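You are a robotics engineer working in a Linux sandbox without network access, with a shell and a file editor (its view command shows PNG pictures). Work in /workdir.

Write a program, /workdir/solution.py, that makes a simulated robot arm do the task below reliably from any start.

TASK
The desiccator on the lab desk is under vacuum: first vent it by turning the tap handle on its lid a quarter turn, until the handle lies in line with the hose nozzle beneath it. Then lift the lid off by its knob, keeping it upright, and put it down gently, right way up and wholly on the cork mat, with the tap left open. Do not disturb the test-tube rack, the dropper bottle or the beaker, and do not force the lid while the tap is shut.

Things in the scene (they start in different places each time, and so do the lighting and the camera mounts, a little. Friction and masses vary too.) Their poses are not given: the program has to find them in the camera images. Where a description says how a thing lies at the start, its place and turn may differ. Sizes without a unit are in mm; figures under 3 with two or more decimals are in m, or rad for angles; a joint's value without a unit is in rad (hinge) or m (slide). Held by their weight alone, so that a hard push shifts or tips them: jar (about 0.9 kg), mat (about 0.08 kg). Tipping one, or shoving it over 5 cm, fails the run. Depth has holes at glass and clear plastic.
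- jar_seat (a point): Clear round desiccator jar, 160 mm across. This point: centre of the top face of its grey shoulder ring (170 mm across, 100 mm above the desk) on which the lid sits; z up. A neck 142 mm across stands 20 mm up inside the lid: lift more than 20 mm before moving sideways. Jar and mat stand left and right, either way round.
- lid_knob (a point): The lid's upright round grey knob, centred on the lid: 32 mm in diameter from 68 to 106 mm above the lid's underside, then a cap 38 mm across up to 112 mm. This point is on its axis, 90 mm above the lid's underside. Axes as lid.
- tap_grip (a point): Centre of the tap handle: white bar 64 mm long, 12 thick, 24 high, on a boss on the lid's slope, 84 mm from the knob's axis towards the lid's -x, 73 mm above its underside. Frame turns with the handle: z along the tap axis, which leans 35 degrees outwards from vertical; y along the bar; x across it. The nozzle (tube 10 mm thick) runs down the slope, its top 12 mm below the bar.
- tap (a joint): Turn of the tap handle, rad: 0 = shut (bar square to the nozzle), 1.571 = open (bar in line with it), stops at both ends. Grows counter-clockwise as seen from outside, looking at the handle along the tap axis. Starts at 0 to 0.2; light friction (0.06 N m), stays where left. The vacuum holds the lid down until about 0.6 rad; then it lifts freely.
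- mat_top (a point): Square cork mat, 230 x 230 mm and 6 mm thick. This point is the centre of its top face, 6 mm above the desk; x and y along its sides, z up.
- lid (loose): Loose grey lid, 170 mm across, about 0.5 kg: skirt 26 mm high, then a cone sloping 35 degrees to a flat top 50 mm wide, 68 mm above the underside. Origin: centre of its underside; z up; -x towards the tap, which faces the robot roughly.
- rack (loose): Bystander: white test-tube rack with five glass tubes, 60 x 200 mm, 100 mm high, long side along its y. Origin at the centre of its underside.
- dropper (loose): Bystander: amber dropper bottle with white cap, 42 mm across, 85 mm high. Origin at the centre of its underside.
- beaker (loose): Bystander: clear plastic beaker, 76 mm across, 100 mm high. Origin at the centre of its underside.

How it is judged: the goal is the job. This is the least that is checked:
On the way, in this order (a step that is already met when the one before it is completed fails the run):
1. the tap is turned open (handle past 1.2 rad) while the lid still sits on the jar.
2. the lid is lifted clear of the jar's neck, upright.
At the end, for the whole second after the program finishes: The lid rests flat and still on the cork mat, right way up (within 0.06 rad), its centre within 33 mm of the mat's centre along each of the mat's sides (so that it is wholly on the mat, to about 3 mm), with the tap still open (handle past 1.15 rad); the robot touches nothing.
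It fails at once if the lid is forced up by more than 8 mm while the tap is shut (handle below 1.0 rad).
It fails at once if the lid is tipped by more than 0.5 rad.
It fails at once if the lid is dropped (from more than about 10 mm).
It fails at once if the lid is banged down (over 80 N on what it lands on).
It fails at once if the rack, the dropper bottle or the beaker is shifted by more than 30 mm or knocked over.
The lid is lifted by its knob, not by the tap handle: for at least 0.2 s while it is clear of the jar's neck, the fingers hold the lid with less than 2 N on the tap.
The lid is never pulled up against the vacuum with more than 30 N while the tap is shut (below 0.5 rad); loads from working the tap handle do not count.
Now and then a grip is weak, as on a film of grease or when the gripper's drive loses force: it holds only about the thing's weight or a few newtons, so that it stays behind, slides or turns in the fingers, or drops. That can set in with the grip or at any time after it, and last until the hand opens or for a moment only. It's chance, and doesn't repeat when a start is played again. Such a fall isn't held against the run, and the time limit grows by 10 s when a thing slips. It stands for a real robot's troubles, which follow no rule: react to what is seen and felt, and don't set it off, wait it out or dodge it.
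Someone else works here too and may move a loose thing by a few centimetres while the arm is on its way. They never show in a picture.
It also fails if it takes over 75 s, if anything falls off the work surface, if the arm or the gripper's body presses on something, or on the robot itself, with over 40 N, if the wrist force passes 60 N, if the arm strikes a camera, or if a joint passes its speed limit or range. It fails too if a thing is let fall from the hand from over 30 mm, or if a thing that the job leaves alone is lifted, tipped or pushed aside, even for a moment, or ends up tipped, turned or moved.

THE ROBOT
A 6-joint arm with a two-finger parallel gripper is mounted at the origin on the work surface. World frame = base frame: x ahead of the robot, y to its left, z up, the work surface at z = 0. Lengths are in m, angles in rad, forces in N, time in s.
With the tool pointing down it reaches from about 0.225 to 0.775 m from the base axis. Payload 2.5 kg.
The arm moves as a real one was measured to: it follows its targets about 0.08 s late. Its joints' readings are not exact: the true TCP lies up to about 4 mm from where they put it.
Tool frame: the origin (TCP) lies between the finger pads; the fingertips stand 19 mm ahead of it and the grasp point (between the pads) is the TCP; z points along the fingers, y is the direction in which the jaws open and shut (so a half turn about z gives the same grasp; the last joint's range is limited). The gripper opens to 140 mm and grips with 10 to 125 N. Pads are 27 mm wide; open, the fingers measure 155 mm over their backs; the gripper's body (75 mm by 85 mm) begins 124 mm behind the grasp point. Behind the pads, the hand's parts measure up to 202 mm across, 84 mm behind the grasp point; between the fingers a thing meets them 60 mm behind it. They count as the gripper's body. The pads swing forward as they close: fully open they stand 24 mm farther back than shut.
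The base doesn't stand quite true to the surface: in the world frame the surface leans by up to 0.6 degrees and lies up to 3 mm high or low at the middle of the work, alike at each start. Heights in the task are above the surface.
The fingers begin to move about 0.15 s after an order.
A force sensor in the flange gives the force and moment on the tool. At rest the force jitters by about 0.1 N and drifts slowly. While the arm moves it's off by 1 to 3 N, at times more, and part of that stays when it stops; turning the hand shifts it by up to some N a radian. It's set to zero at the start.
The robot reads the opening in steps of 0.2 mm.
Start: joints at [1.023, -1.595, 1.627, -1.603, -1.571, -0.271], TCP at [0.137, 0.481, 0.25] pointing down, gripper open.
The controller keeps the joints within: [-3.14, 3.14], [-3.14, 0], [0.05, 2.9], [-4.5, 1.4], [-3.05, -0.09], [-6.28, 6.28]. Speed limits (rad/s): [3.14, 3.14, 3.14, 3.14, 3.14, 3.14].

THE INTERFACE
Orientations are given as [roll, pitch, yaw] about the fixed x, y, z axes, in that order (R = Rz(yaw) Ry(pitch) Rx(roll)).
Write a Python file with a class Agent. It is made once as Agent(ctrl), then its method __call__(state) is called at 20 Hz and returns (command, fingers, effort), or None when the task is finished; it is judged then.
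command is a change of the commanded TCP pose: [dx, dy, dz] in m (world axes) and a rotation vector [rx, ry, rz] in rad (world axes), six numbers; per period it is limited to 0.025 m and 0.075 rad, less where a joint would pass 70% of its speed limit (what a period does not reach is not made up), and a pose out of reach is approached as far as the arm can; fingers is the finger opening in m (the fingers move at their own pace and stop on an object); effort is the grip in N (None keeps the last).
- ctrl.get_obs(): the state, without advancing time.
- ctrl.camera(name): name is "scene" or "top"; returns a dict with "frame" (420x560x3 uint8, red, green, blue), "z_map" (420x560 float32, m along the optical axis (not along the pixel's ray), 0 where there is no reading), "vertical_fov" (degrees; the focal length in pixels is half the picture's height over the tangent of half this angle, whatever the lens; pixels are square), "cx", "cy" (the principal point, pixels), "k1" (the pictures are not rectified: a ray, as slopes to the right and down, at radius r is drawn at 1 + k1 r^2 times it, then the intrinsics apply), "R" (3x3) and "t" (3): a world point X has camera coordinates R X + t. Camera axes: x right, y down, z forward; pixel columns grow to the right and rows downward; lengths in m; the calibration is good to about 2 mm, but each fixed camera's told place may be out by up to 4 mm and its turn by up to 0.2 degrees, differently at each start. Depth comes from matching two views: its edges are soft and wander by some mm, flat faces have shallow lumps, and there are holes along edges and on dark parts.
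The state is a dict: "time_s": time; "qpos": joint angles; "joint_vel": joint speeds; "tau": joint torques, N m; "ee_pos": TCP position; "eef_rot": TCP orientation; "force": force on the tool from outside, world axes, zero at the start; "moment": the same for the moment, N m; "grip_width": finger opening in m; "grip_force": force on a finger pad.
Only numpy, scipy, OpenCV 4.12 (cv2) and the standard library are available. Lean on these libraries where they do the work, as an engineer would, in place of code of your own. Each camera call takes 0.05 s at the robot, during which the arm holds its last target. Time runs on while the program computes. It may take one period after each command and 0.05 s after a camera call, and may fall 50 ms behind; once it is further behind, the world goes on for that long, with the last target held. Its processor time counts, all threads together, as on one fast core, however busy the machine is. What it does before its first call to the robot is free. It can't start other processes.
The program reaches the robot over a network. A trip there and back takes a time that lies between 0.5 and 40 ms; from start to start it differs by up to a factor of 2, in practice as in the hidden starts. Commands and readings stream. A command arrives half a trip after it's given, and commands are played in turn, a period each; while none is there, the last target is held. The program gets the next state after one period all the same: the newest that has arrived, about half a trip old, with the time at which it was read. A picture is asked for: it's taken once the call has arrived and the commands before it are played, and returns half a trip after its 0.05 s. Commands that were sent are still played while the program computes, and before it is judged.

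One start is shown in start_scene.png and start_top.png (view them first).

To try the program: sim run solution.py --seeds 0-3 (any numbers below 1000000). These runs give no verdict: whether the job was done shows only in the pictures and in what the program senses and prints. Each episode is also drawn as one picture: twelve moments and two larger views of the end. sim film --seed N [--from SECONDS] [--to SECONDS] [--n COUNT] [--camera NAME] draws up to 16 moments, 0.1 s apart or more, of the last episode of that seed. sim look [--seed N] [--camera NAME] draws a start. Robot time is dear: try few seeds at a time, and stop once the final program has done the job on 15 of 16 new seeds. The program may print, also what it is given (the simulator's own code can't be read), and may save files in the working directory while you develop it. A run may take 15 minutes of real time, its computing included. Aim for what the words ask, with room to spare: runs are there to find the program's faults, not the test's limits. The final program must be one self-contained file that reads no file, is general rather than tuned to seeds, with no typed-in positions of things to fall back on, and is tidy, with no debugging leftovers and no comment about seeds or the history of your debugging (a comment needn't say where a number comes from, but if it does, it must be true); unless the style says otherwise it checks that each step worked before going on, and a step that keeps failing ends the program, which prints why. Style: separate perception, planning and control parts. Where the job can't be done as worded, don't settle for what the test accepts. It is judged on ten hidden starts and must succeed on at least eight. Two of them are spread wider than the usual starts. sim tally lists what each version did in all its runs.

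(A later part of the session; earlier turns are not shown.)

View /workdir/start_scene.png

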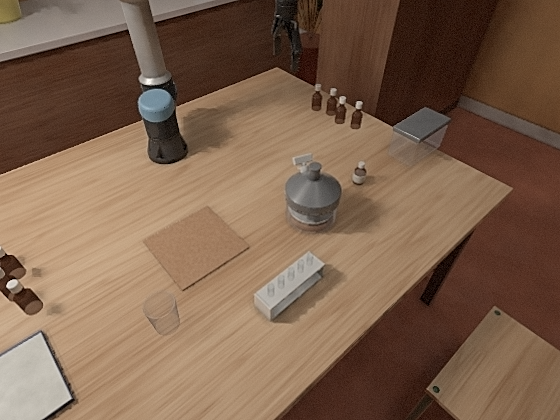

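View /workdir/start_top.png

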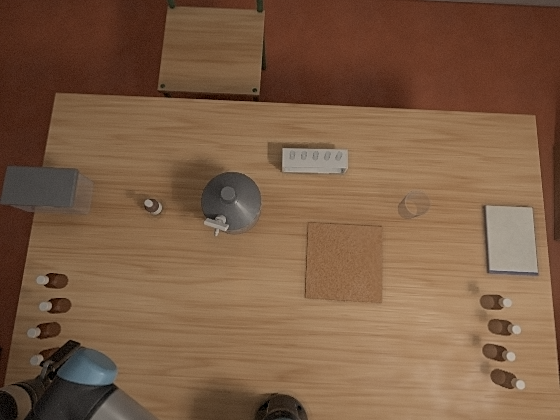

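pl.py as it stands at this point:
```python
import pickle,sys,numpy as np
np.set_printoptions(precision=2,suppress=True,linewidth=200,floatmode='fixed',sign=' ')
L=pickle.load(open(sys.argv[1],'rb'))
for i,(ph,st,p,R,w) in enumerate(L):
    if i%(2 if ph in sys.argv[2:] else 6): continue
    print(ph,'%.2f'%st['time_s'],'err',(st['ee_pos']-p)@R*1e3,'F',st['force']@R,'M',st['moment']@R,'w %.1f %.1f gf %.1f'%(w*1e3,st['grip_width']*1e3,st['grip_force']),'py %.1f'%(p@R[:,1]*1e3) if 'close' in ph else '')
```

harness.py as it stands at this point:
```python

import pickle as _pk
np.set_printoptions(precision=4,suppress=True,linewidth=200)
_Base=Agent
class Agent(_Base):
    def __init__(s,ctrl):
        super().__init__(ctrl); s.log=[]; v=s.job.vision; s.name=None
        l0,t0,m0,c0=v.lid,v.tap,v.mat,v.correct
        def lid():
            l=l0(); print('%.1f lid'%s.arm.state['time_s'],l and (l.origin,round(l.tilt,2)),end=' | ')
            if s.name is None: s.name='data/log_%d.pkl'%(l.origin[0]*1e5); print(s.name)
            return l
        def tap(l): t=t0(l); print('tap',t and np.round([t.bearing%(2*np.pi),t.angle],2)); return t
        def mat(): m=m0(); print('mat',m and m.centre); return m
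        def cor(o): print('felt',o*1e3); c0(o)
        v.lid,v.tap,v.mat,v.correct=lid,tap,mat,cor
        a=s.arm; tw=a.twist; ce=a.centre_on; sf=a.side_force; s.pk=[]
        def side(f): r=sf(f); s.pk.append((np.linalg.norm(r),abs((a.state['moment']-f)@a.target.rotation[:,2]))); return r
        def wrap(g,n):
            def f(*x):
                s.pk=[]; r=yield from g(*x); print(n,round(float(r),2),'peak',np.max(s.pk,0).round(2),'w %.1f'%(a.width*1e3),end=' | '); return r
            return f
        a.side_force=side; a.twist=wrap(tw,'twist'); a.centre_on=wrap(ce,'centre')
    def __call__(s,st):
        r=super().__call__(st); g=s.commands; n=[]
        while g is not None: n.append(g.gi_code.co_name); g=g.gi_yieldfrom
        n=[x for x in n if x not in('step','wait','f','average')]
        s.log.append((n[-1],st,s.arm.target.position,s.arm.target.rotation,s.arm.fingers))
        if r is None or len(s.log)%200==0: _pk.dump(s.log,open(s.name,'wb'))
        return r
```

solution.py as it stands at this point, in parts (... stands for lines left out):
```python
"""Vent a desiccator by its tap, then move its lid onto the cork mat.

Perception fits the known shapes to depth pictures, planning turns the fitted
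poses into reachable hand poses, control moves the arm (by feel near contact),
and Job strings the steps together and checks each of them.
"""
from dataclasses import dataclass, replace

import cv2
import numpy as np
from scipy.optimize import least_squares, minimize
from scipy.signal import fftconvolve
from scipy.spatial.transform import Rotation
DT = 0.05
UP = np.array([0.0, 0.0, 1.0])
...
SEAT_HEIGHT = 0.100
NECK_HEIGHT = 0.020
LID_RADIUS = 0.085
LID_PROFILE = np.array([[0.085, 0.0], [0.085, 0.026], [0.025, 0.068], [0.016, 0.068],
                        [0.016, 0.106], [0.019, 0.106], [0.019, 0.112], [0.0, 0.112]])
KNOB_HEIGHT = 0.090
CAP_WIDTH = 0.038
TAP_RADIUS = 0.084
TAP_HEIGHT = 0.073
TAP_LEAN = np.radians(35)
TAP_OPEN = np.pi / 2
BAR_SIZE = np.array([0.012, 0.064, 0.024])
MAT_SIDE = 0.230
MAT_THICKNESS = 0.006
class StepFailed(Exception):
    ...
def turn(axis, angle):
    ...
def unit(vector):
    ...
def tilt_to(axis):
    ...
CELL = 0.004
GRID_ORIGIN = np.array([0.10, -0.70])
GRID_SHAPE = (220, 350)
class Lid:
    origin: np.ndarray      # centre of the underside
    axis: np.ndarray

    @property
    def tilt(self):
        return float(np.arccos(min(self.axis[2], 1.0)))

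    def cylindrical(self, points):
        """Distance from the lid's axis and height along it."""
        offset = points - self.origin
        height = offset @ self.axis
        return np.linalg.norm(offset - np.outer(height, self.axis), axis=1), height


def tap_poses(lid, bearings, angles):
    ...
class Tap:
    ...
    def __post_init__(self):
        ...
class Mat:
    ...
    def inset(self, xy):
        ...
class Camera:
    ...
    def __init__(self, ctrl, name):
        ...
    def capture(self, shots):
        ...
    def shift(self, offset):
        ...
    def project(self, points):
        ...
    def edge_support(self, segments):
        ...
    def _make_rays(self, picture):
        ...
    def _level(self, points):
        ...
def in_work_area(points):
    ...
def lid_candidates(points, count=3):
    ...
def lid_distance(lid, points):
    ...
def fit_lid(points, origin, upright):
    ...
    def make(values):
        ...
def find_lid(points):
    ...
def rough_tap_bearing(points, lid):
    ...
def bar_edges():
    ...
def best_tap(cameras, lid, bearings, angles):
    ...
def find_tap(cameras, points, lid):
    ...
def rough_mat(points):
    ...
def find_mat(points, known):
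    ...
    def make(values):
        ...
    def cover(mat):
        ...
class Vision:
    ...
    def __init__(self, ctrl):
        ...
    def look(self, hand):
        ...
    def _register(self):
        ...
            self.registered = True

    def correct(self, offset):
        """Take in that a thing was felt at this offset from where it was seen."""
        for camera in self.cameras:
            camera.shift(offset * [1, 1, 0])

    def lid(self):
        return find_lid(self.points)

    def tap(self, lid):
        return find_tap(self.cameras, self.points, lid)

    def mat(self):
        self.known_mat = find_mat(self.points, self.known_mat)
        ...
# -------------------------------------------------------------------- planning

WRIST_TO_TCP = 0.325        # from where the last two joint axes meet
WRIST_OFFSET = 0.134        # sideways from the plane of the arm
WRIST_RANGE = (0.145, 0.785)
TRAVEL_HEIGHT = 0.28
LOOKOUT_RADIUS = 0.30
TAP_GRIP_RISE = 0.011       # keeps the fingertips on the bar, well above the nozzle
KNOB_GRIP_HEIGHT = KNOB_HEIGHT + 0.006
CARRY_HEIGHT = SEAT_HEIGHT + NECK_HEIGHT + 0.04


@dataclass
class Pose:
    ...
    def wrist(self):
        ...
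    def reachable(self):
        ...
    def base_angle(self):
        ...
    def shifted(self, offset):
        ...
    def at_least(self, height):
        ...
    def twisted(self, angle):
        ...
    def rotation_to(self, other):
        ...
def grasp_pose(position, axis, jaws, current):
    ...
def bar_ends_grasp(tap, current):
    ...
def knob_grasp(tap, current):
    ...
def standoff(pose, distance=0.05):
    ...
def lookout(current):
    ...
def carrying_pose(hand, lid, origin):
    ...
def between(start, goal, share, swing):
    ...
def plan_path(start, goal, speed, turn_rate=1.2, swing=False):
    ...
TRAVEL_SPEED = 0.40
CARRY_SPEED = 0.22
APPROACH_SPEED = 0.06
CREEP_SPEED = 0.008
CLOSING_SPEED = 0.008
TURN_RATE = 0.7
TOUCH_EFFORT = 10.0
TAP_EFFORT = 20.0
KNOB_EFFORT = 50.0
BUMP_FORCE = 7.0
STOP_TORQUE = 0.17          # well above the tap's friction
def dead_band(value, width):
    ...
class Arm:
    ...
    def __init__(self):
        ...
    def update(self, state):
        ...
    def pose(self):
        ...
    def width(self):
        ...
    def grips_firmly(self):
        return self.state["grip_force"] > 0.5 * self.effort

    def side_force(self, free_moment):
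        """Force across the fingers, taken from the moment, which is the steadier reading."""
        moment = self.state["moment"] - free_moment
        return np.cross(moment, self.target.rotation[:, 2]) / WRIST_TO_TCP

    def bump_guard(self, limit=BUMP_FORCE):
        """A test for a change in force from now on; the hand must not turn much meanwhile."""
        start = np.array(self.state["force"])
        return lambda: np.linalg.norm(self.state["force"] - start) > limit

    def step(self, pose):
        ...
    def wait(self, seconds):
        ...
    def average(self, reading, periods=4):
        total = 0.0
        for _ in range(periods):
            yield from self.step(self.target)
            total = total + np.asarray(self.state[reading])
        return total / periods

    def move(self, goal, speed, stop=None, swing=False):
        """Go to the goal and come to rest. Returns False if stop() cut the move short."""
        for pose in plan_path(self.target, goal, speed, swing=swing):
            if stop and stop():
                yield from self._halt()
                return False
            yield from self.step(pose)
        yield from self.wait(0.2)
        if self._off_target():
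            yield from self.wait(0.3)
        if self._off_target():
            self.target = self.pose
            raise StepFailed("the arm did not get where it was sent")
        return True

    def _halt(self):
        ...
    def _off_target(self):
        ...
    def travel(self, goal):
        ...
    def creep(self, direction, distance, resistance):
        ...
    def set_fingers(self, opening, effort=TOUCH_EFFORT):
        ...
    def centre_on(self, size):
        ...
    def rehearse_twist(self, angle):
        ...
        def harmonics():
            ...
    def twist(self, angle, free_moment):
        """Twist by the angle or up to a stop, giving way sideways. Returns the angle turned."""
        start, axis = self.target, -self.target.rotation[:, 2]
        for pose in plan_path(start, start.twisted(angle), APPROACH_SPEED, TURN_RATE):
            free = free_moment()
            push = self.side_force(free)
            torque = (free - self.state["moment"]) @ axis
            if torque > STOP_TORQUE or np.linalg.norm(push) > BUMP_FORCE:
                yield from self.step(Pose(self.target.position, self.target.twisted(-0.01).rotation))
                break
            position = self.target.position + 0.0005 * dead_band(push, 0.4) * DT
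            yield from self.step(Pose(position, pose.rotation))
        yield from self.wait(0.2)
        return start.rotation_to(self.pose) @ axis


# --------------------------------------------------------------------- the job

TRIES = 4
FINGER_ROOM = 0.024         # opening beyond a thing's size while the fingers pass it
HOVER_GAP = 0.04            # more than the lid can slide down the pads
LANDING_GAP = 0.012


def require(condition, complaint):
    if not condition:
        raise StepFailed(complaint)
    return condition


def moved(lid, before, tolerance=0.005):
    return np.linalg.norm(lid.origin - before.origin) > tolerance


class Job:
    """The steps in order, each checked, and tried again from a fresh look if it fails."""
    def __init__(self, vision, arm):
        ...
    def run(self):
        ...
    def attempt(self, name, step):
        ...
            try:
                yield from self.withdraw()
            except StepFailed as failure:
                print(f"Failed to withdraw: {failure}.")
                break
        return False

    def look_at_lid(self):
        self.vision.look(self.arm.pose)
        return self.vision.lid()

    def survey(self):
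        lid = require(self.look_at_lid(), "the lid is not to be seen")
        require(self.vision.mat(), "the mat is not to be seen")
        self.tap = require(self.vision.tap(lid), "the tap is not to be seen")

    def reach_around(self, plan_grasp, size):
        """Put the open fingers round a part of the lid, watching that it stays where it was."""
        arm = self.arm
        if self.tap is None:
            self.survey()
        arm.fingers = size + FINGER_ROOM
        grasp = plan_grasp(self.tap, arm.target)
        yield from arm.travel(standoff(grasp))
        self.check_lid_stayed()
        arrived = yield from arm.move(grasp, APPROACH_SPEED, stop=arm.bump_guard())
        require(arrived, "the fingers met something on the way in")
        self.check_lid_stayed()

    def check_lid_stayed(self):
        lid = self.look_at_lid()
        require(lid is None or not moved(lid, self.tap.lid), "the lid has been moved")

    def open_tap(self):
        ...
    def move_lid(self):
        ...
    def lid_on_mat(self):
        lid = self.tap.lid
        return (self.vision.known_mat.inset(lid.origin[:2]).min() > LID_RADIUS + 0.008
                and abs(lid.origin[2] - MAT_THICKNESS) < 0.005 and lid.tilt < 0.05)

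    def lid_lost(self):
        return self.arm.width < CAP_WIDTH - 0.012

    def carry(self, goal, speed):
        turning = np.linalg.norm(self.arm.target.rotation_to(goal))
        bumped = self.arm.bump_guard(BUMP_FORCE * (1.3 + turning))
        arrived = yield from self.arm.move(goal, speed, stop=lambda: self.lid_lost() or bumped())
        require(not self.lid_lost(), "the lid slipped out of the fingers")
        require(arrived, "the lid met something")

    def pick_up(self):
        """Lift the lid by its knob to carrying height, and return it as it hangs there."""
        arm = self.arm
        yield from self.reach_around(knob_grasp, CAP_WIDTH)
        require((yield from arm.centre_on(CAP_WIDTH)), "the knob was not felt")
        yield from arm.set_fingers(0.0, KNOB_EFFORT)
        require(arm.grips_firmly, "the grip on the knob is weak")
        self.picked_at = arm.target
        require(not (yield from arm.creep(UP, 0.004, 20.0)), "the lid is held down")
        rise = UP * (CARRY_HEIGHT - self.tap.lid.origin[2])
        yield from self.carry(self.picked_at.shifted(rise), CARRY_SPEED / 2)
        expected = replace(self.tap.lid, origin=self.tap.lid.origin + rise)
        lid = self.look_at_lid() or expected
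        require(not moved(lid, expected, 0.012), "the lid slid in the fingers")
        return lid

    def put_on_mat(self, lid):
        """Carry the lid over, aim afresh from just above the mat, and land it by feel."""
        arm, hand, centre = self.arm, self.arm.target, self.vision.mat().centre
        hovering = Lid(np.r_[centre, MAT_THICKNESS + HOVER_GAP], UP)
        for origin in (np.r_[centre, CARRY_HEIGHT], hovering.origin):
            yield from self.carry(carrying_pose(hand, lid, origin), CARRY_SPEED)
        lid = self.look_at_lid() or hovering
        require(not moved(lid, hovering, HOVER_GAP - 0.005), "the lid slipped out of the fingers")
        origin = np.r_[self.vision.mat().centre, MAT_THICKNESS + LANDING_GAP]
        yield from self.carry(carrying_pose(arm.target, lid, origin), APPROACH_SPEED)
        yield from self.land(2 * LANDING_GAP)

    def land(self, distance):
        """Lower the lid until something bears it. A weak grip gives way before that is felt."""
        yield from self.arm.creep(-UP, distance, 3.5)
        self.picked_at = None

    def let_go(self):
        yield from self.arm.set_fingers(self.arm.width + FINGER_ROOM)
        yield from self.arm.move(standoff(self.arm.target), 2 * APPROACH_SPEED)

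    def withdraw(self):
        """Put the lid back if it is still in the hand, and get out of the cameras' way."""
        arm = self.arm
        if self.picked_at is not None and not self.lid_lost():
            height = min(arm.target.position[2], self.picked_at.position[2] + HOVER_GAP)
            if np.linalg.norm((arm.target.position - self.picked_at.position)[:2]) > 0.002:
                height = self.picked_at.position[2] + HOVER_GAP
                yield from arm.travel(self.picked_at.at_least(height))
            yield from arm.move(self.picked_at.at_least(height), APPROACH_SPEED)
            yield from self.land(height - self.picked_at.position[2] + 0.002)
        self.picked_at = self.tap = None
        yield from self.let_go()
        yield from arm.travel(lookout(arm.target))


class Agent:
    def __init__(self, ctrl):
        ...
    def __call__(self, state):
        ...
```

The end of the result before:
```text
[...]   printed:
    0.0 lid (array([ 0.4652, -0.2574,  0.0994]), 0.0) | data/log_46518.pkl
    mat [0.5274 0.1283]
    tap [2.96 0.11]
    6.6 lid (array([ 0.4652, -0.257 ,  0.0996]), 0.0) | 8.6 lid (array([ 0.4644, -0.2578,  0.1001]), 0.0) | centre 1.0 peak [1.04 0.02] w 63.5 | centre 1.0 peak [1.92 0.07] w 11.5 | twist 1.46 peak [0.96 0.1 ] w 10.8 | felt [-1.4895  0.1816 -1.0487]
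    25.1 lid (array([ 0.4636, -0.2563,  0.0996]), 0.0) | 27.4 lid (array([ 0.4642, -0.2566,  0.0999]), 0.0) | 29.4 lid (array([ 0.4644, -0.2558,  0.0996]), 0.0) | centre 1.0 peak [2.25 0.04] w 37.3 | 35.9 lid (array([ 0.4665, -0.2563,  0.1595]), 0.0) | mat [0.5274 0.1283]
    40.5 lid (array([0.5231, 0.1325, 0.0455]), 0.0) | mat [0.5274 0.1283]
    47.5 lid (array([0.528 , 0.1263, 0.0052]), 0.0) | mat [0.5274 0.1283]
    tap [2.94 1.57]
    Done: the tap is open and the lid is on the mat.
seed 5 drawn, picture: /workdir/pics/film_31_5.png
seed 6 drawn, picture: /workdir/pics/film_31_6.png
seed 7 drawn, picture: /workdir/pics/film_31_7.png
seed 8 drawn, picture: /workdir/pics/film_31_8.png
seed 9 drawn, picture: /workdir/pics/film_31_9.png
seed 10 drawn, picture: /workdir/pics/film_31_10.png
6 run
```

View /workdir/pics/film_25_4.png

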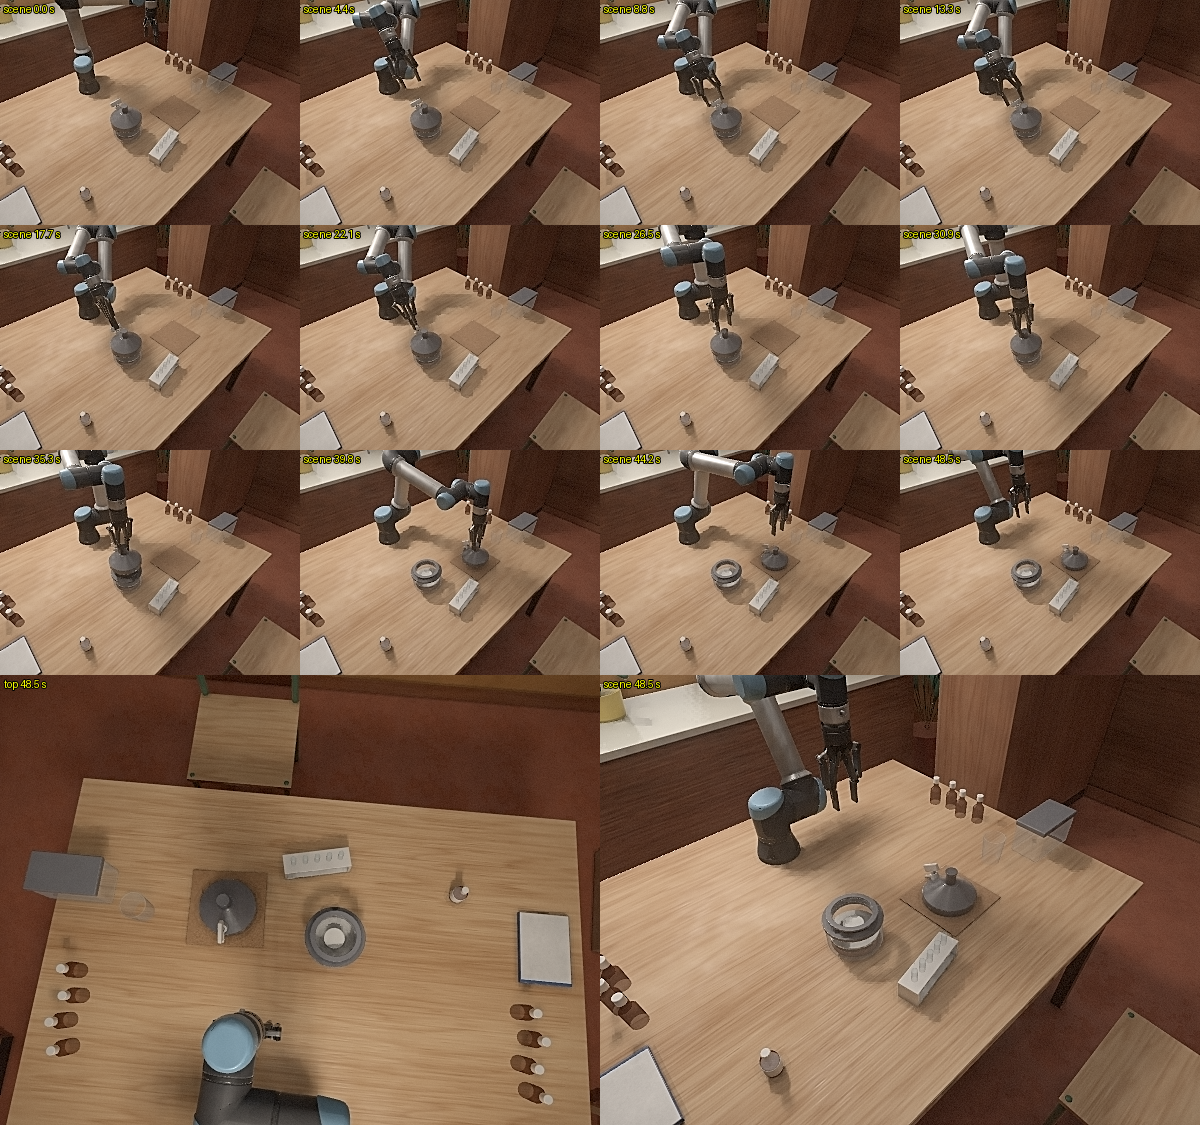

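```bash
cd /workdir; python3 pl.py data/log_55883.pkl creep move| awk '$2>30.4 && $2<33.5' | cut -c1-130;  python3 pl.py data/log_59232.pkl creep | awk '($2>16.5 && $2<22) || ($2>39.5 && $2<42)' | cut -c1-130; sim film --seed 7 --from 31 --to 34 --n 8 --camera scene
```

```text
centre_on 30.67 err [ 0.05 -0.10 -0.17] F [-0.78  2.81 -1.82] M [ 0.16 -0.02  0.04] w 34.0 37.3 gf 9.7 
set_fingers 30.97 err [ 0.03 -0.12 -0.17] F [-1.02  3.36 -1.70] M [ 0.10 -0.11  0.02] w 0.0 35.4 gf 48.8 
set_fingers 31.27 err [ 0.03 -0.12 -0.17] F [-0.88  3.06 -1.93] M [ 0.10 -0.12  0.03] w 0.0 35.4 gf 48.9 
creep 31.37 err [ 0.03 -0.12 -0.18] F [-0.92  3.20 -1.83] M [ 0.10 -0.12  0.03] w 0.0 35.4 gf 48.9 
creep 31.47 err [ 0.03 -0.12 -0.18] F [-0.72  3.11 -1.94] M [ 0.11 -0.13  0.03] w 0.0 35.4 gf 48.9 
creep 31.57 err [ 0.03 -0.12  0.62] F [-0.90  3.19 -1.79] M [ 0.11 -0.13  0.04] w 0.0 35.4 gf 48.9 
creep 31.67 err [-0.08 -0.03  1.33] F [-0.14  3.47  3.35] M [ 0.01  0.09  0.04] w 0.0 35.4 gf 49.1 
creep 31.77 err [-0.23  0.09  1.73] F [-0.31  3.76  4.41] M [-0.06  0.01  0.03] w 0.0 35.4 gf 49.2 
creep 31.87 err [-0.22  0.09  1.77] F [-0.74  3.68  4.71] M [-0.08  0.00  0.03] w 0.0 35.4 gf 49.2 
creep 31.97 err [-0.23  0.10  1.76] F [-0.19  4.17  4.43] M [-0.11 -0.00  0.04] w 0.0 35.2 gf 49.2 
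move 32.07 err [-0.22  0.09  3.04] F [-0.70  4.10  3.98] M [-0.12 -0.00  0.04] w 0.0 35.2 gf 49.2 
move 32.17 err [-0.26  0.12  7.91] F [-0.56  3.60  4.85] M [-0.08  0.01  0.05] w 0.0 35.2 gf 49.2 
move 32.27 err [-0.31  0.14 13.18] F [-0.38  4.02  5.60] M [-0.12  0.01  0.04] w 0.0 35.0 gf 49.2 
move 32.37 err [-0.29  0.14 16.52] F [-0.78  4.52  4.78] M [-0.16 -0.02  0.03] w 0.0 34.7 gf 49.2 
move 32.47 err [-0.22  0.12 17.38] F [-0.22  3.33  4.42] M [-0.19 -0.02  0.04] w 0.0 34.0 gf 49.2 
_halt 32.77 err [-0.10  0.05 -0.71] F [-0.37  4.20  1.95] M [-0.12 -0.03  0.04] w 0.0 0.0 gf 0.1 
set_fingers 33.07 err [ 0.15 -0.51 -0.70] F [-0.06 -0.66 -5.86] M [ 1.55 -0.04  0.05] w 24.0 12.0 gf 2.7 
move 33.27 err [ 0.13 -0.50  0.08] F [-0.09  1.16 -4.89] M [ 0.93 -0.04  0.04] w 24.0 23.9 gf 2.4 
move 33.37 err [ 0.10 -0.46  4.85] F [ 0.41  2.19 -2.28] M [ 0.56  0.08  0.05] w 24.0 23.9 gf 1.1 
move 33.47 err [-0.13  0.02 11.90] F [ 0.25  4.26  0.88] M [-0.11 -0.02  0.04] w 24.0 23.9 gf 0.0 
centre_on 16.68 err [-0.03 -0.00 -0.01] F [-12.78  -2.48   1.06] M [-1.12 -0.11 -0.10] w 9.6 14.0 gf 9.7 
centre_on 16.98 err [-0.03  0.00 -0.01] F [-12.93  -2.40   0.83] M [-1.11 -0.12 -0.10] w 7.2 14.0 gf 9.7 
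set_fingers 17.28 err [-0.04 -0.03 -0.04] F [-12.98  -2.37   0.51] M [-1.13 -0.07 -0.11] w 0.0 12.7 gf 20.1 
twist 17.58 err [-0.04 -0.03 -0.04] F [-12.91  -2.35   0.16] M [-1.13 -0.08 -0.10] w 0.0 12.7 gf 20.1 
twist 17.88 err [-0.04 -0.03 -0.04] F [-12.49  -2.78   0.30] M [-1.15 -0.13 -0.04] w 0.0 12.7 gf 20.1 
twist 18.18 err [-0.04 -0.02 -0.04] F [-12.48  -3.88   0.03] M [-1.15 -0.24 -0.02] w 0.0 12.7 gf 20.1 
twist 18.48 err [-0.04 -0.01 -0.04] F [-11.13  -4.73  -0.13] M [-1.15 -0.40  0.01] w 0.0 12.7 gf 20.1 
twist 18.78 err [-0.03 -0.01 -0.04] F [-11.41  -5.91   0.25] M [-1.12 -0.59  0.01] w 0.0 12.7 gf 20.1 
twist 19.08 err [-0.03 -0.00 -0.03] F [-10.72  -6.80  -0.76] M [-1.04 -0.78  0.03] w 0.0 12.7 gf 20.2 
twist 19.38 err [-0.02 -0.01 -0.02] F [-8.97 -8.94 -0.21] M [-0.89 -0.96  0.06] w 0.0 12.7 gf 20.3 
twist 19.68 err [-0.01  0.01 -0.01] F [-8.89 -8.78 -1.49] M [-0.69 -1.09  0.08] w 0.0 12.7 gf 20.4 
twist 19.98 err [-0.00  0.01 -0.01] F [-7.66 -8.75  0.22] M [-0.51 -1.15  0.10] w 0.0 12.7 gf 20.4 
twist 20.28 err [ 0.01  0.01 -0.02] F [-6.14 -8.46 -0.43] M [-0.36 -1.18  0.11] w 0.0 12.7 gf 20.4 
twist 20.58 err [ 0.02  0.02 -0.02] F [-5.97 -8.67  0.13] M [-0.25 -1.18  0.11] w 0.0 12.7 gf 20.4 
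twist 20.88 err [ 0.02  0.02 -0.01] F [-5.70 -8.54 -0.53] M [-0.19 -1.18  0.11] w 0.0 12.7 gf 20.4 
set_fingers 21.18 err [ 0.02  0.03 -0.01] F [-5.94 -8.05 -0.24] M [-0.19 -1.17  0.12] w 36.6 12.7 gf 20.3 
set_fingers 21.48 err [-0.00  0.01  0.00] F [-5.99 -8.42  0.36] M [-0.01 -1.10  0.05] w 36.6 35.4 gf 0.0 
move 21.78 err [-0.10  0.06  8.74] F [-5.48 -8.13  0.98] M [-0.01 -1.12  0.06] w 36.6 36.6 gf 0.0 
creep 39.58 err [-0.28 -0.02  0.53] F [-4.50 -8.46  4.31] M [-0.01  0.03  0.08] w 0.0 35.4 gf 49.2 
creep 39.67 err [-0.28 -0.01 -0.27] F [-4.52 -8.38  4.47] M [-0.01  0.02  0.07] w 0.0 35.4 gf 49.2 
creep 39.77 err [-0.25 -0.01 -0.77] F [-4.01 -8.66  4.18] M [-0.01  0.02  0.08] w 0.0 35.4 gf 49.2 
creep 39.88 err [-0.27 -0.01 -0.78] F [-4.53 -8.80  4.36] M [-0.01  0.03  0.08] w 0.0 35.4 gf 49.2 
creep 39.98 err [-0.28 -0.01 -0.77] F [-3.73 -8.34  4.65] M [-0.01  0.02  0.08] w 0.0 35.4 gf 49.2 
creep 40.08 err [-0.28 -0.01 -0.76] F [-3.32 -8.36  4.45] M [-0.01  0.02  0.09] w 0.0 35.4 gf 49.2 
creep 40.17 err [-0.28 -0.01 -0.76] F [-3.54 -8.29  3.98] M [-0.00  0.02  0.09] w 0.0 35.4 gf 49.2 
creep 40.27 err [-0.27 -0.01 -0.76] F [-3.38 -8.03  4.41] M [-0.01  0.03  0.08] w 0.0 35.4 gf 49.2 
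creep 40.38 err [-0.27 -0.01 -0.77] F [-4.09 -8.31  4.18] M [-0.01  0.02  0.08] w 0.0 35.4 gf 49.2 
creep 40.48 err [-0.28 -0.01 -0.76] F [-3.88 -8.55  4.12] M [-0.01  0.03  0.09] w 0.0 35.4 gf 49.2 
creep 40.58 err [-0.28 -0.01 -0.76] F [-3.72 -8.43  4.22] M [-0.01  0.01  0.09] w 0.0 35.4 gf 49.2 
creep 40.67 err [-0.28 -0.01 -0.77] F [-3.98 -8.29  4.11] M [-0.01  0.02  0.08] w 0.0 35.4 gf 49.2 
creep 40.77 err [-0.28 -0.01 -0.77] F [-3.44 -8.28  4.28] M [-0.01  0.03  0.08] w 0.0 35.4 gf 49.2 
creep 40.88 err [-0.28 -0.01 -0.76] F [-3.53 -8.64  4.23] M [-0.02  0.02  0.08] w 0.0 35.4 gf 49.2 
creep 40.98 err [-0.28 -0.01 -0.76] F [-3.64 -8.41  4.38] M [-0.01  0.01  0.08] w 0.0 35.4 gf 49.2 
creep 41.08 err [-0.26 -0.01 -0.78] F [-4.13 -8.56  3.59] M [-0.01  0.06  0.07] w 0.0 35.4 gf 49.2 
creep 41.17 err [-0.25 -0.01 -0.81] F [-3.94 -8.47  3.48] M [-0.02  0.04  0.07] w 0.0 35.4 gf 49.2 
_halt 41.27 err [ 0.08 -0.00  0.07] F [-6.54 -8.34 -3.38] M [-0.02 -0.76  0.07] w 0.0 35.4 gf 49.8 
set_fingers 41.58 err [ 0.07 -0.01  0.01] F [-3.07 -8.76  0.71] M [ 0.00  0.27  0.07] w 59.4 35.4 gf 49.5 
set_fingers 41.88 err [-0.00 -0.00 -0.00] F [-4.33 -8.00  0.18] M [ 0.00 -0.03  0.08] w 59.4 59.3 gf 0.0 
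picture: /workdir/pics/part_0_7.png
```

```bash
cd /workdir; python3 - <<'E'
s=open('solution.py').read()
def rep(a,b):
    global s
    assert s.count(a)==1,a
    s=s.replace(a,b)
def cut(a,b,new):
    global s
    i=s.index(a); j=s.index(b,i); s=s[:i]+new+s[j:]
rep("TAP_GRIP_RISE = 0.011       # keeps the fingertips on the bar, well above the nozzle","TAP_GRIP_RISE = 0.015       # keeps the fingertips on the bar, above its stem and the nozzle")
rep("from dataclasses import dataclass, replace","from dataclasses import dataclass")
rep('''    def lid(self):
        return find_lid(self.points)
''','''    def lid(self, expected=None):
        """With the knob hidden a tilt is hard to judge, so an expected upright lid comes first."""
        if expected and expected.tilt == 0:
            lid = fit_lid(self.points, expected.origin, upright=True)
            if lid and np.linalg.norm((lid.origin - expected.origin)[:2]) < 0.015:
                return lid
        return find_lid(self.points)
''')
rep('''    def move(self, goal, speed, stop=None, swing=False):
        """Go to the goal and come to rest. Returns False if stop() cut the move short."""
        for pose in plan_path(self.target, goal, speed, swing=swing):
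            if stop and stop():
                yield from self._halt()
                return False
''','''    def move(self, goal, speed, force_limit=np.inf, stop=None):
        """Go straight to the goal and come to rest.

        Returns False if stop(), or a change in force beyond the limit, cut the move short.
        """
        free = np.array(self.state["force"])
        for pose in plan_path(self.target, goal, speed):
            if np.linalg.norm(self.state["force"] - free) > force_limit:
                yield from self._halt()
                return False
            if stop and stop():
                return False
''')
cut("    def bump_guard","    def step(","")
rep('''                yield from self.step(Pose(self.target.position, self.target.twisted(-0.01).rotation))
''','''                yield from self.step(self.target.twisted(-0.01))
''')
rep("stop=arm.bump_guard())","BUMP_FORCE)")
rep('''    def look_at_lid(self):
        self.vision.look(self.arm.pose)
        return self.vision.lid()
''','''    def look_at_lid(self, expected=None):
        self.vision.look(self.arm.pose)
        return self.vision.lid(expected)
''')
rep('''        lid = self.look_at_lid()
        require(lid is None or not moved(lid, self.tap.lid), "the lid has been moved")
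''','''        before = self.tap.lid
        lid = self.look_at_lid(before) or before
        require(lid.is_near(before, 0.012 if before.tilt else 0.006), "the lid has been moved")
''')
cut("def moved(","class Job","")
rep('''    def cylindrical(self''','''    def is_near(self, other, tolerance):
        return np.linalg.norm(self.origin - other.origin) < tolerance

    def cylindrical(self''')
rep("LID_RADIUS + 0.008","LID_RADIUS + 0.005")
cut("    def carry(self","    def let_go",'''    def carry(self, goal, speed):
        # Turning the hand shifts the force reading, so the limit grows with the turn.
        turning = np.linalg.norm(self.arm.target.rotation_to(goal))
        arrived = yield from self.arm.move(goal, speed, SNAG_FORCE * (1 + turning), self.lid_lost)
        require(not self.lid_lost(), "the lid slipped out of the fingers")
        require(arrived, "the lid met something")

    def pick_up(self):
        """Lift the lid by its knob, and return it as it hangs in the fingers."""
        arm, lid = self.arm, self.tap.lid
        require(lid.tilt < STEEPEST_GRASP, "the lid has fallen over")
        yield from self.reach_around(knob_grasp, CAP_WIDTH)
        require((yield from arm.centre_on(CAP_WIDTH)), "the knob was not felt")
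        yield from arm.set_fingers(0.0, KNOB_EFFORT)
        require(arm.grips_firmly, "the grip on the knob is weak")
        self.picked_at = arm.target
        require(not (yield from arm.creep(UP, 0.004, PULL_LIMIT)), "the lid is held down")

        raised = Lid(np.r_[lid.origin[:2], max(CARRY_HEIGHT, lid.origin[2] + HOVER_GAP)], UP)
        yield from self.carry(self.picked_at.shifted(raised.origin - lid.origin), CARRY_SPEED / 2)
        if lid.tilt:
            yield from self.carry(carrying_pose(self.picked_at, lid, raised.origin), CARRY_SPEED)
        lid = self.look_at_lid(raised) or raised
        require(lid.is_near(raised, 0.015), "the lid slid in the fingers")
        return lid

    def put_on_mat(self, lid):
        """Carry the lid over, aim afresh twice on the way down, and land it by feel."""
        arm = self.arm
        above = Lid(np.r_[self.vision.mat().centre, CARRY_HEIGHT], UP)
        yield from self.carry(carrying_pose(arm.target, lid, above.origin), CARRY_SPEED)
        lid = above
        for gap, speed in ((HOVER_GAP, CARRY_SPEED), (LANDING_GAP, APPROACH_SPEED)):
            goal = Lid(np.r_[self.vision.known_mat.centre, MAT_THICKNESS + gap], UP)
            yield from self.carry(carrying_pose(arm.target, lid, goal.origin), speed)
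            lid = self.look_at_lid(goal) or goal
            drift = np.r_[self.vision.mat().centre - goal.origin[:2], 0.0]
            if drift.any():
                yield from self.carry(arm.target.shifted(drift), APPROACH_SPEED)
                lid = Lid(lid.origin + drift, lid.axis)
        if not (yield from arm.creep(-UP, 2 * LANDING_GAP, LANDING_FORCE)):
            lid = self.look_at_lid(goal)
            require(lid and lid.origin[2] < MAT_THICKNESS + 0.004, "the lid did not land")
        self.picked_at = None

''')
cut("    def withdraw","class Agent",'''    def put_back(self):
        """Lower the lid again where it was taken from."""
        arm, place = self.arm, self.picked_at
        if np.linalg.norm((arm.target.position - place.position)[:2]) > 0.002:
            yield from arm.travel(place.at_least(TRAVEL_HEIGHT))
        yield from arm.move(place.shifted(HOVER_GAP * UP), CARRY_SPEED / 2, SNAG_FORCE)
        height = arm.target.position[2] - place.position[2]
        yield from arm.creep(-UP, height + 0.002, LANDING_FORCE)

    def withdraw(self):
        """Put the lid back if it is still in the hand, and get out of the cameras' way."""
        if self.picked_at and not self.lid_lost():
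            yield from self.put_back()
        self.picked_at = self.tap = None
        yield from self.let_go()
        yield from self.arm.travel(lookout(self.arm.target))


''')
rep("LANDING_GAP = 0.012\n","LANDING_GAP = 0.012\nLANDING_FORCE = 3.5\nSNAG_FORCE = 12.0\nPULL_LIMIT = 20.0\nSTEEPEST_GRASP = 1.0\n")
open('solution.py','w').write(s)
h=open('harness.py').read().replace("def lid():","def lid(e=None):").replace("l=l0()","l=l0(e)")
open('harness.py','w').write(h)
E
cat > inject.py <<'E'

# test only: let go of the lid part-way through the carry, to exercise the recovery
_B2=Agent
class Agent(_B2):
    left=None
    def __call__(s,st):
        r=super().__call__(st); j=s.job
        if r is None: return r
        if s.left is None and j.picked_at:
            p=j.picked_at.position; d=0.03 if p[1]>.29 else 0.07 if p[1]<0 else 0.22
            if np.linalg.norm((st['ee_pos']-p)[:2])>d: s.left=3
        if s.left: s.left-=1; return r[0],0.046,r[2]
        return r
E
cat solution.py harness.py inject.py > inj.py; sim run inj.py --seeds 8; sim run inj.py --seeds 11-12
```

```text
seed 8: ran (49.51 s, 1.44 s of it while the program computed)
  peaks (forces smoothed over 0.04 s; joint_speed as a share of its limit): {'wrist_N': 5.07, 'joint_speed': 0.46}
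  printed:
    0.0 lid (array([0.5923, 0.2975, 0.1001]), 0.0) | data/log_59232.pkl
    mat [ 0.6845 -0.0987]
    tap [2.87 0.04]
    3.9 lid (array([0.5914, 0.297 , 0.0998]), 0.0) | 5.8 lid (array([0.5914, 0.2969, 0.0998]), 0.0) | centre 1.0 peak [1.85 0.03] w 63.5 | centre 1.0 peak [1.56 0.07] w 11.5 | twist 1.53 peak [1.23 0.09] w 10.8 | felt [-0.7735 -2.0882 -0.126 ]
    22.3 lid (array([0.5921, 0.2963, 0.1002]), 0.0) | 24.5 lid (array([0.591 , 0.2966, 0.1008]), 0.0) | 26.4 lid (array([0.5901, 0.2957, 0.1006]), 0.0) | centre 1.0 peak [3.5  0.02] w 37.3 | 32.8 lid (array([0.5956, 0.2952, 0.1584]), 0.0) | mat [ 0.6845 -0.0987]
    34.3 s: failed to move the lid: the lid slipped out of the fingers.
    38.4 lid None | 38.4 s: failed to move the lid: the lid is not to be seen.
    41.7 lid None | 41.7 s: failed to move the lid: the lid is not to be seen.
    44.9 lid None | 44.9 s: failed to move the lid: the lid is not to be seen.
    Giving up: could not move the lid.
seed 8 drawn, picture: /workdir/pics/film_32_8.png
1 run
seed 11: ran (52.16 s, 1.69 s of it while the program computed)
  peaks (forces smoothed over 0.04 s; joint_speed as a share of its limit): {'wrist_N': 5.85, 'joint_speed': 0.38}
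  printed:
    0.0 lid (array([ 0.5003, -0.2558,  0.0997]), 0.0) | data/log_50028.pkl
    mat [0.6108 0.1552]
    tap [3.15 0.11]
    6.6 lid (array([ 0.5008, -0.2559,  0.0997]), 0.0) | 8.5 lid (array([ 0.501 , -0.2561,  0.0996]), 0.0) | centre 1.0 peak [1.94 0.02] w 63.5 | centre 1.0 peak [2.6  0.07] w 11.5 | twist 1.46 peak [0.59 0.09] w 10.8 | felt [1.1312 1.5378 0.7985]
    24.8 lid (array([ 0.5022, -0.2546,  0.0997]), 0.0) | 27.1 lid (array([ 0.502 , -0.2545,  0.0998]), 0.0) | 29.0 lid (array([ 0.5007, -0.255 ,  0.1006]), 0.0) | centre 1.0 peak [1.56 0.02] w 37.3 | 35.4 lid (array([ 0.5034, -0.2542,  0.1596]), 0.0) | mat [0.6108 0.1552]
    37.3 s: failed to move the lid: the lid slipped out of the fingers.
    40.9 lid None | 40.9 s: failed to move the lid: the lid is not to be seen.
    44.2 lid None | 44.2 s: failed to move the lid: the lid is not to be seen.
    47.5 lid None | 47.5 s: failed to move the lid: the lid is not to be seen.
    Giving up: could not move the lid.
seed 12: ran (65.41 s, 1.34 s of it while the program computed)
  peaks (forces smoothed over 0.04 s; joint_speed as a share of its limit): {'wrist_N': 7.44, 'joint_speed': 0.42}
  printed:
    0.0 lid (array([0.4646, 0.2778, 0.0996]), 0.0) | data/log_46460.pkl
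    mat [ 0.5923 -0.2548]
    tap [ 3.19 -0.05]
    3.6 lid (array([0.4644, 0.2781, 0.1   ]), 0.0) | 5.4 lid (array([0.4652, 0.2778, 0.0997]), 0.0) | centre 1.0 peak [2.22 0.04] w 63.7 | centre 1.0 peak [1.68 0.16] w 12.2 | twist 1.62 peak [1.15 0.22] w 11.0 | felt [-0.2361 -4.1561 -0.3176]
    22.1 lid (array([0.4661, 0.2751, 0.0998]), 0.0) | 24.2 lid (array([0.4625, 0.2759, 0.1014]), 0.0) | 26.1 lid (array([0.464 , 0.2754, 0.1005]), 0.0) | centre 1.0 peak [2.36 0.04] w 37.3 | 32.5 lid (array([0.4638, 0.2758, 0.1603]), 0.0) | mat [ 0.5935 -0.2593]
    35.2 s: failed to move the lid: the lid slipped out of the fingers.
    38.8 lid (array([ 0.5527, -0.021 , -0.    ]), 0.0) | mat [ 0.5935 -0.2593]
    tap [3.19 1.57]
    42.2 lid (array([ 0.5509, -0.0218,  0.0004]), 0.0) | 44.0 lid (array([ 0.5509, -0.0209,  0.0001]), 0.0) | centre 1.0 peak [2.48 0.03] w 37.3 | 51.8 lid (array([ 0.5485, -0.0225,  0.1582]), 0.0) | mat [ 0.5935 -0.2593]
    55.2 lid (array([ 0.5966, -0.2607,  0.0464]), 0.0) | mat [ 0.5935 -0.2593]
    56.6 lid (array([ 0.593 , -0.2598,  0.0184]), 0.0) | mat [ 0.5935 -0.2593]
    63.5 lid (array([ 0.5933, -0.2592,  0.0051]), 0.0) | mat [ 0.5935 -0.2593]
    tap [3.16 1.57]
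    Done: the tap is open and the lid is on the mat.
seed 11 drawn, picture: /workdir/pics/film_34_11.png
seed 12 drawn, picture: /workdir/pics/film_34_12.png
2 run
```

View /workdir/pics/film_32_8.png

View /workdir/pics/film_34_11.png

```bash
cd /workdir; python3 pl.py data/log_46460.pkl twist | awk '($2>15.5 && $2<21)' | cut -c1-130
```

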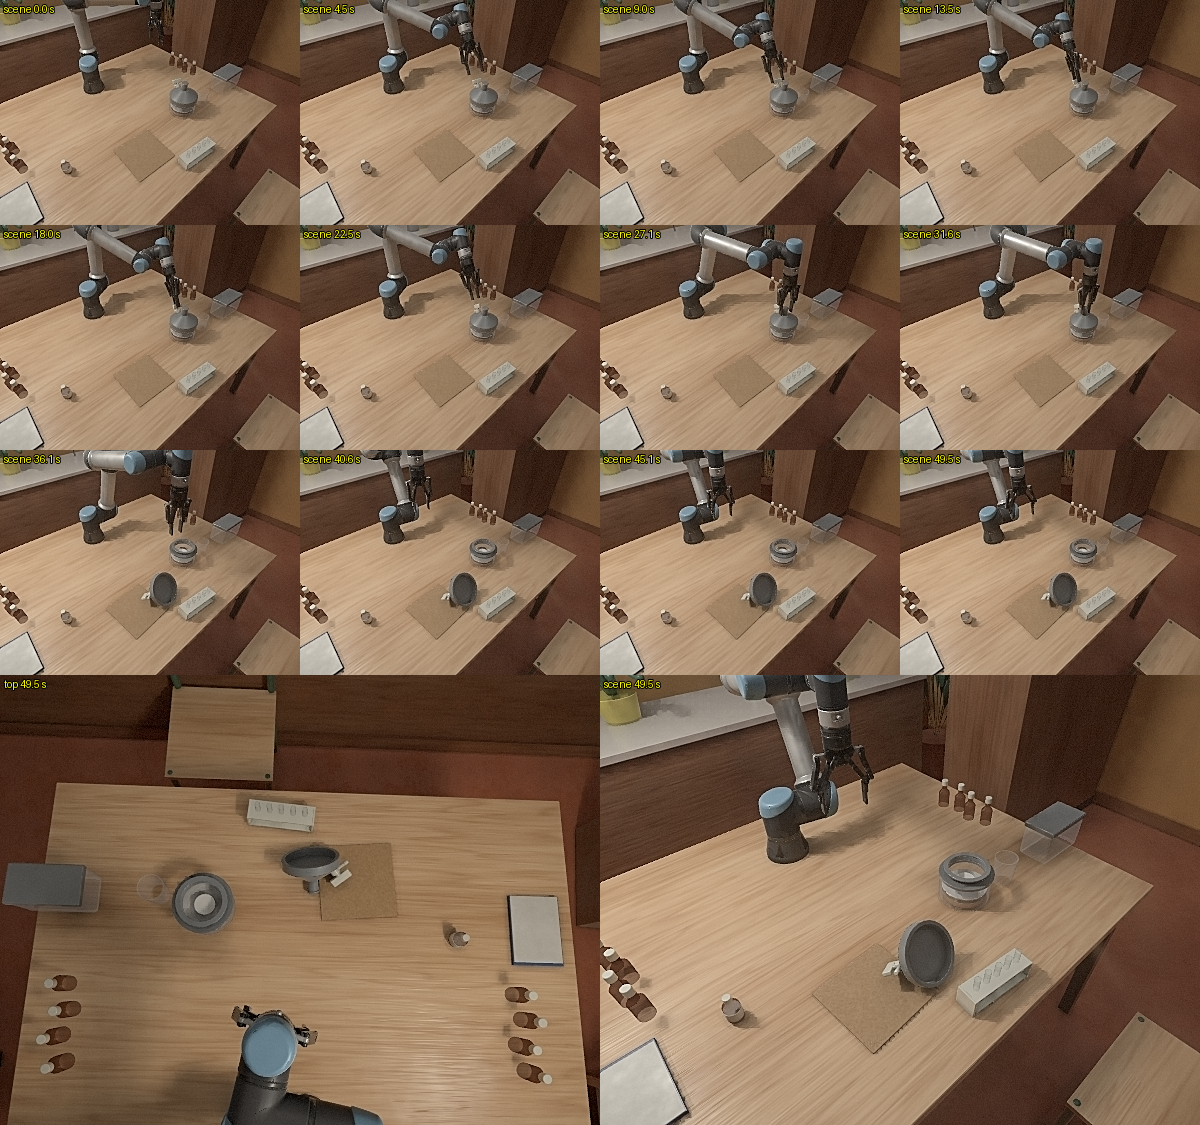

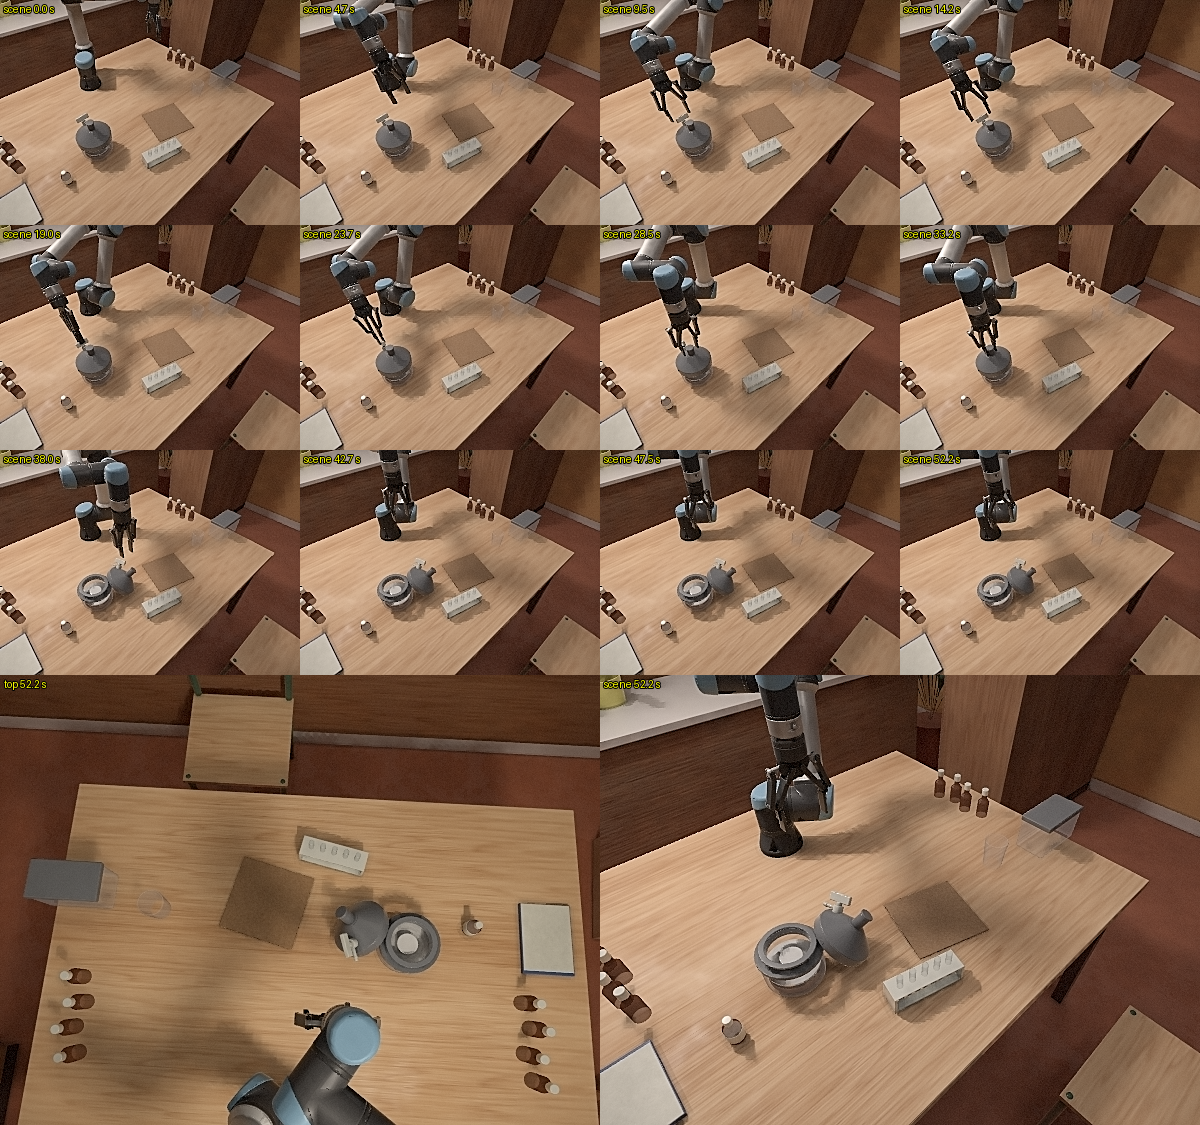

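```text
centre_on 15.51 err [ 0.00  0.00  0.00] F [-1.31 -2.20  0.83] M [-1.25  0.09 -0.08] w 14.0 15.6 gf 0.0 
centre_on 15.81 err [-0.02 -0.18  0.06] F [-1.26 -0.88  0.08] M [-1.69  0.08 -0.15] w 11.6 13.3 gf 2.3 
centre_on 16.11 err [ 0.01  0.00  0.00] F [-1.49 -2.83  1.39] M [-1.04  0.08 -0.23] w 9.2 12.2 gf 9.7 
centre_on 16.41 err [ 0.03  0.01  0.02] F [-1.11 -2.62  0.96] M [-1.11  0.14 -0.24] w 6.8 12.2 gf 9.7 
set_fingers 16.71 err [-0.05 -0.04 -0.03] F [-1.72 -2.63  0.70] M [-1.06 -0.03 -0.31] w 0.0 11.3 gf 19.1 
twist 16.91 err [-0.05 -0.03 -0.03] F [-2.03 -2.42  0.75] M [-1.06 -0.03 -0.30] w 0.0 11.3 gf 19.1 
twist 17.01 err [-0.05 -0.03 -0.03] F [-1.74 -2.63  1.03] M [-1.06 -0.04 -0.30] w 0.0 11.3 gf 19.0 
twist 17.11 err [-0.05 -0.03 -0.03] F [-1.72 -2.56  0.82] M [-1.08 -0.04 -0.27] w 0.0 11.3 gf 19.0 
twist 17.21 err [-0.06 -0.02 -0.03] F [-1.85 -2.63  0.80] M [-1.14 -0.09 -0.22] w 0.0 11.0 gf 19.1 
twist 17.31 err [-0.02 -0.00 -0.02] F [-1.69 -1.48 -0.24] M [-1.41 -0.01 -0.03] w 0.0 11.0 gf 19.3 
twist 17.41 err [-0.01 -0.01 -0.02] F [-1.85 -1.96 -0.86] M [-1.38  0.07 -0.04] w 0.0 11.0 gf 19.4 
twist 17.51 err [-0.01 -0.00 -0.02] F [-1.36 -2.16 -0.41] M [-1.38  0.01 -0.02] w 0.0 11.0 gf 19.4 
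twist 17.61 err [-0.01 -0.01 -0.02] F [-1.44 -2.57 -0.19] M [-1.40 -0.05 -0.03] w 0.0 11.0 gf 19.4 
twist 17.71 err [-0.01 -0.00 -0.02] F [-0.63 -2.61 -0.75] M [-1.37 -0.12 -0.02] w 0.0 11.0 gf 19.4 
twist 17.81 err [-0.02 -0.01 -0.03] F [-1.14 -2.06 -0.55] M [-1.37 -0.18 -0.02] w 0.0 11.0 gf 19.4 
twist 17.91 err [-0.00 -0.01 -0.02] F [-1.04 -2.56 -0.57] M [-1.34 -0.23 -0.01] w 0.0 11.0 gf 19.4 
twist 18.01 err [-0.00 -0.02 -0.02] F [-0.61 -3.09 -1.11] M [-1.33 -0.31 -0.01] w 0.0 11.0 gf 19.4 
twist 18.11 err [-0.01 -0.01 -0.02] F [-0.69 -2.01 -0.67] M [-1.32 -0.37 -0.02] w 0.0 11.0 gf 19.4 
twist 18.21 err [-0.01 -0.00 -0.02] F [-1.39 -2.65 -1.17] M [-1.28 -0.43 -0.01] w 0.0 11.0 gf 19.4 
twist 18.31 err [-0.00 -0.01 -0.02] F [-1.49 -3.44 -0.68] M [-1.30 -0.52 -0.03] w 0.0 11.0 gf 19.4 
twist 18.41 err [ 0.00 -0.02 -0.02] F [-0.00 -3.44 -0.76] M [-1.21 -0.62  0.02] w 0.0 11.0 gf 19.4 
twist 18.51 err [ 0.00 -0.02 -0.02] F [-1.18 -2.56  0.27] M [-1.17 -0.67 -0.00] w 0.0 11.0 gf 19.4 
twist 18.61 err [ 0.00 -0.02 -0.02] F [ 0.52 -2.43 -0.82] M [-1.15 -0.79  0.03] w 0.0 11.0 gf 19.4 
twist 18.71 err [ 0.01 -0.02 -0.02] F [ 0.70 -4.21 -0.45] M [-1.11 -0.89  0.04] w 0.0 11.0 gf 19.4 
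twist 18.81 err [ 0.03 -0.00 -0.02] F [ 0.44 -3.28 -0.75] M [-1.09 -0.82  0.01] w 0.0 11.0 gf 19.4 
twist 18.91 err [ 0.04  0.00 -0.01] F [ 0.44 -2.45 -0.78] M [-1.06 -0.85  0.04] w 0.0 11.0 gf 19.4 
twist 19.01 err [ 0.06  0.01 -0.01] F [ 0.96 -3.01  0.11] M [-1.06 -0.86  0.03] w 0.0 11.0 gf 19.4 
twist 19.11 err [ 0.07  0.02 -0.01] F [ 0.96 -2.68 -0.92] M [-1.03 -0.86  0.02] w 0.0 11.0 gf 19.4 
twist 19.21 err [ 0.06  0.01 -0.00] F [ 0.49 -3.80 -0.33] M [-0.98 -0.94  0.02] w 0.0 11.0 gf 19.4 
twist 19.31 err [ 0.06  0.02 -0.00] F [ 0.94 -2.67 -0.15] M [-0.88 -1.01  0.04] w 0.0 11.0 gf 19.4 
twist 19.41 err [ 0.05  0.02 -0.01] F [ 1.71 -2.72 -0.14] M [-0.80 -1.10  0.04] w 0.0 11.0 gf 19.4 
twist 19.51 err [ 0.05  0.02 -0.00] F [ 0.83 -2.43 -0.20] M [-0.73 -1.11  0.03] w 0.0 11.0 gf 19.4 
twist 19.61 err [ 0.05  0.03 -0.00] F [ 0.81 -2.59 -0.04] M [-0.66 -1.16  0.03] w 0.0 11.0 gf 19.4 
twist 19.71 err [ 0.04  0.03 -0.01] F [ 1.22 -1.64 -0.35] M [-0.59 -1.19  0.05] w 0.0 11.0 gf 19.4 
twist 19.81 err [ 0.04  0.04 -0.00] F [ 1.29 -1.47  0.25] M [-0.53 -1.22  0.05] w 0.0 11.0 gf 19.4 
twist 19.91 err [ 0.05  0.03 -0.00] F [ 1.28 -1.72  0.34] M [-0.46 -1.19  0.06] w 0.0 11.0 gf 19.4 
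twist 20.01 err [ 0.05  0.03 -0.01] F [ 0.81 -2.52  0.39] M [-0.38 -1.15  0.03] w 0.0 11.0 gf 19.4 
twist 20.11 err [ 0.06  0.04 -0.01] F [ 0.88 -2.18 -0.76] M [-0.38 -1.22  0.04] w 0.0 11.0 gf 19.4 
twist 20.21 err [ 0.05  0.03 -0.01] F [ 2.10 -2.16 -0.01] M [-0.35 -1.25  0.06] w 0.0 11.0 gf 19.4 
twist 20.31 err [ 0.05  0.03 -0.01] F [ 1.60 -1.81 -0.34] M [-0.35 -1.25  0.05] w 0.0 11.0 gf 19.4 
twist 20.41 err [ 0.05  0.03 -0.01] F [ 1.38 -2.19 -0.57] M [-0.30 -1.22  0.05] w 0.0 11.0 gf 19.4 
twist 20.51 err [ 0.04  0.03 -0.01] F [ 1.52 -2.41  0.23] M [-0.28 -1.22  0.04] w 0.0 11.0 gf 19.4 
twist 20.61 err [ 0.04  0.04 -0.01] F [ 1.08 -2.27  0.03] M [-0.38 -1.24  0.04] w 0.0 11.0 gf 19.5 
twist 20.71 err [ 0.06  0.05 -0.02] F [ 0.99 -2.76  0.34] M [-0.34 -1.19  0.07] w 0.0 11.0 gf 19.4 
set_fingers 20.91 err [ 0.05  0.05 -0.01] F [ 1.02 -2.22  0.18] M [-0.34 -1.19  0.07] w 35.0 11.0 gf 19.4
```

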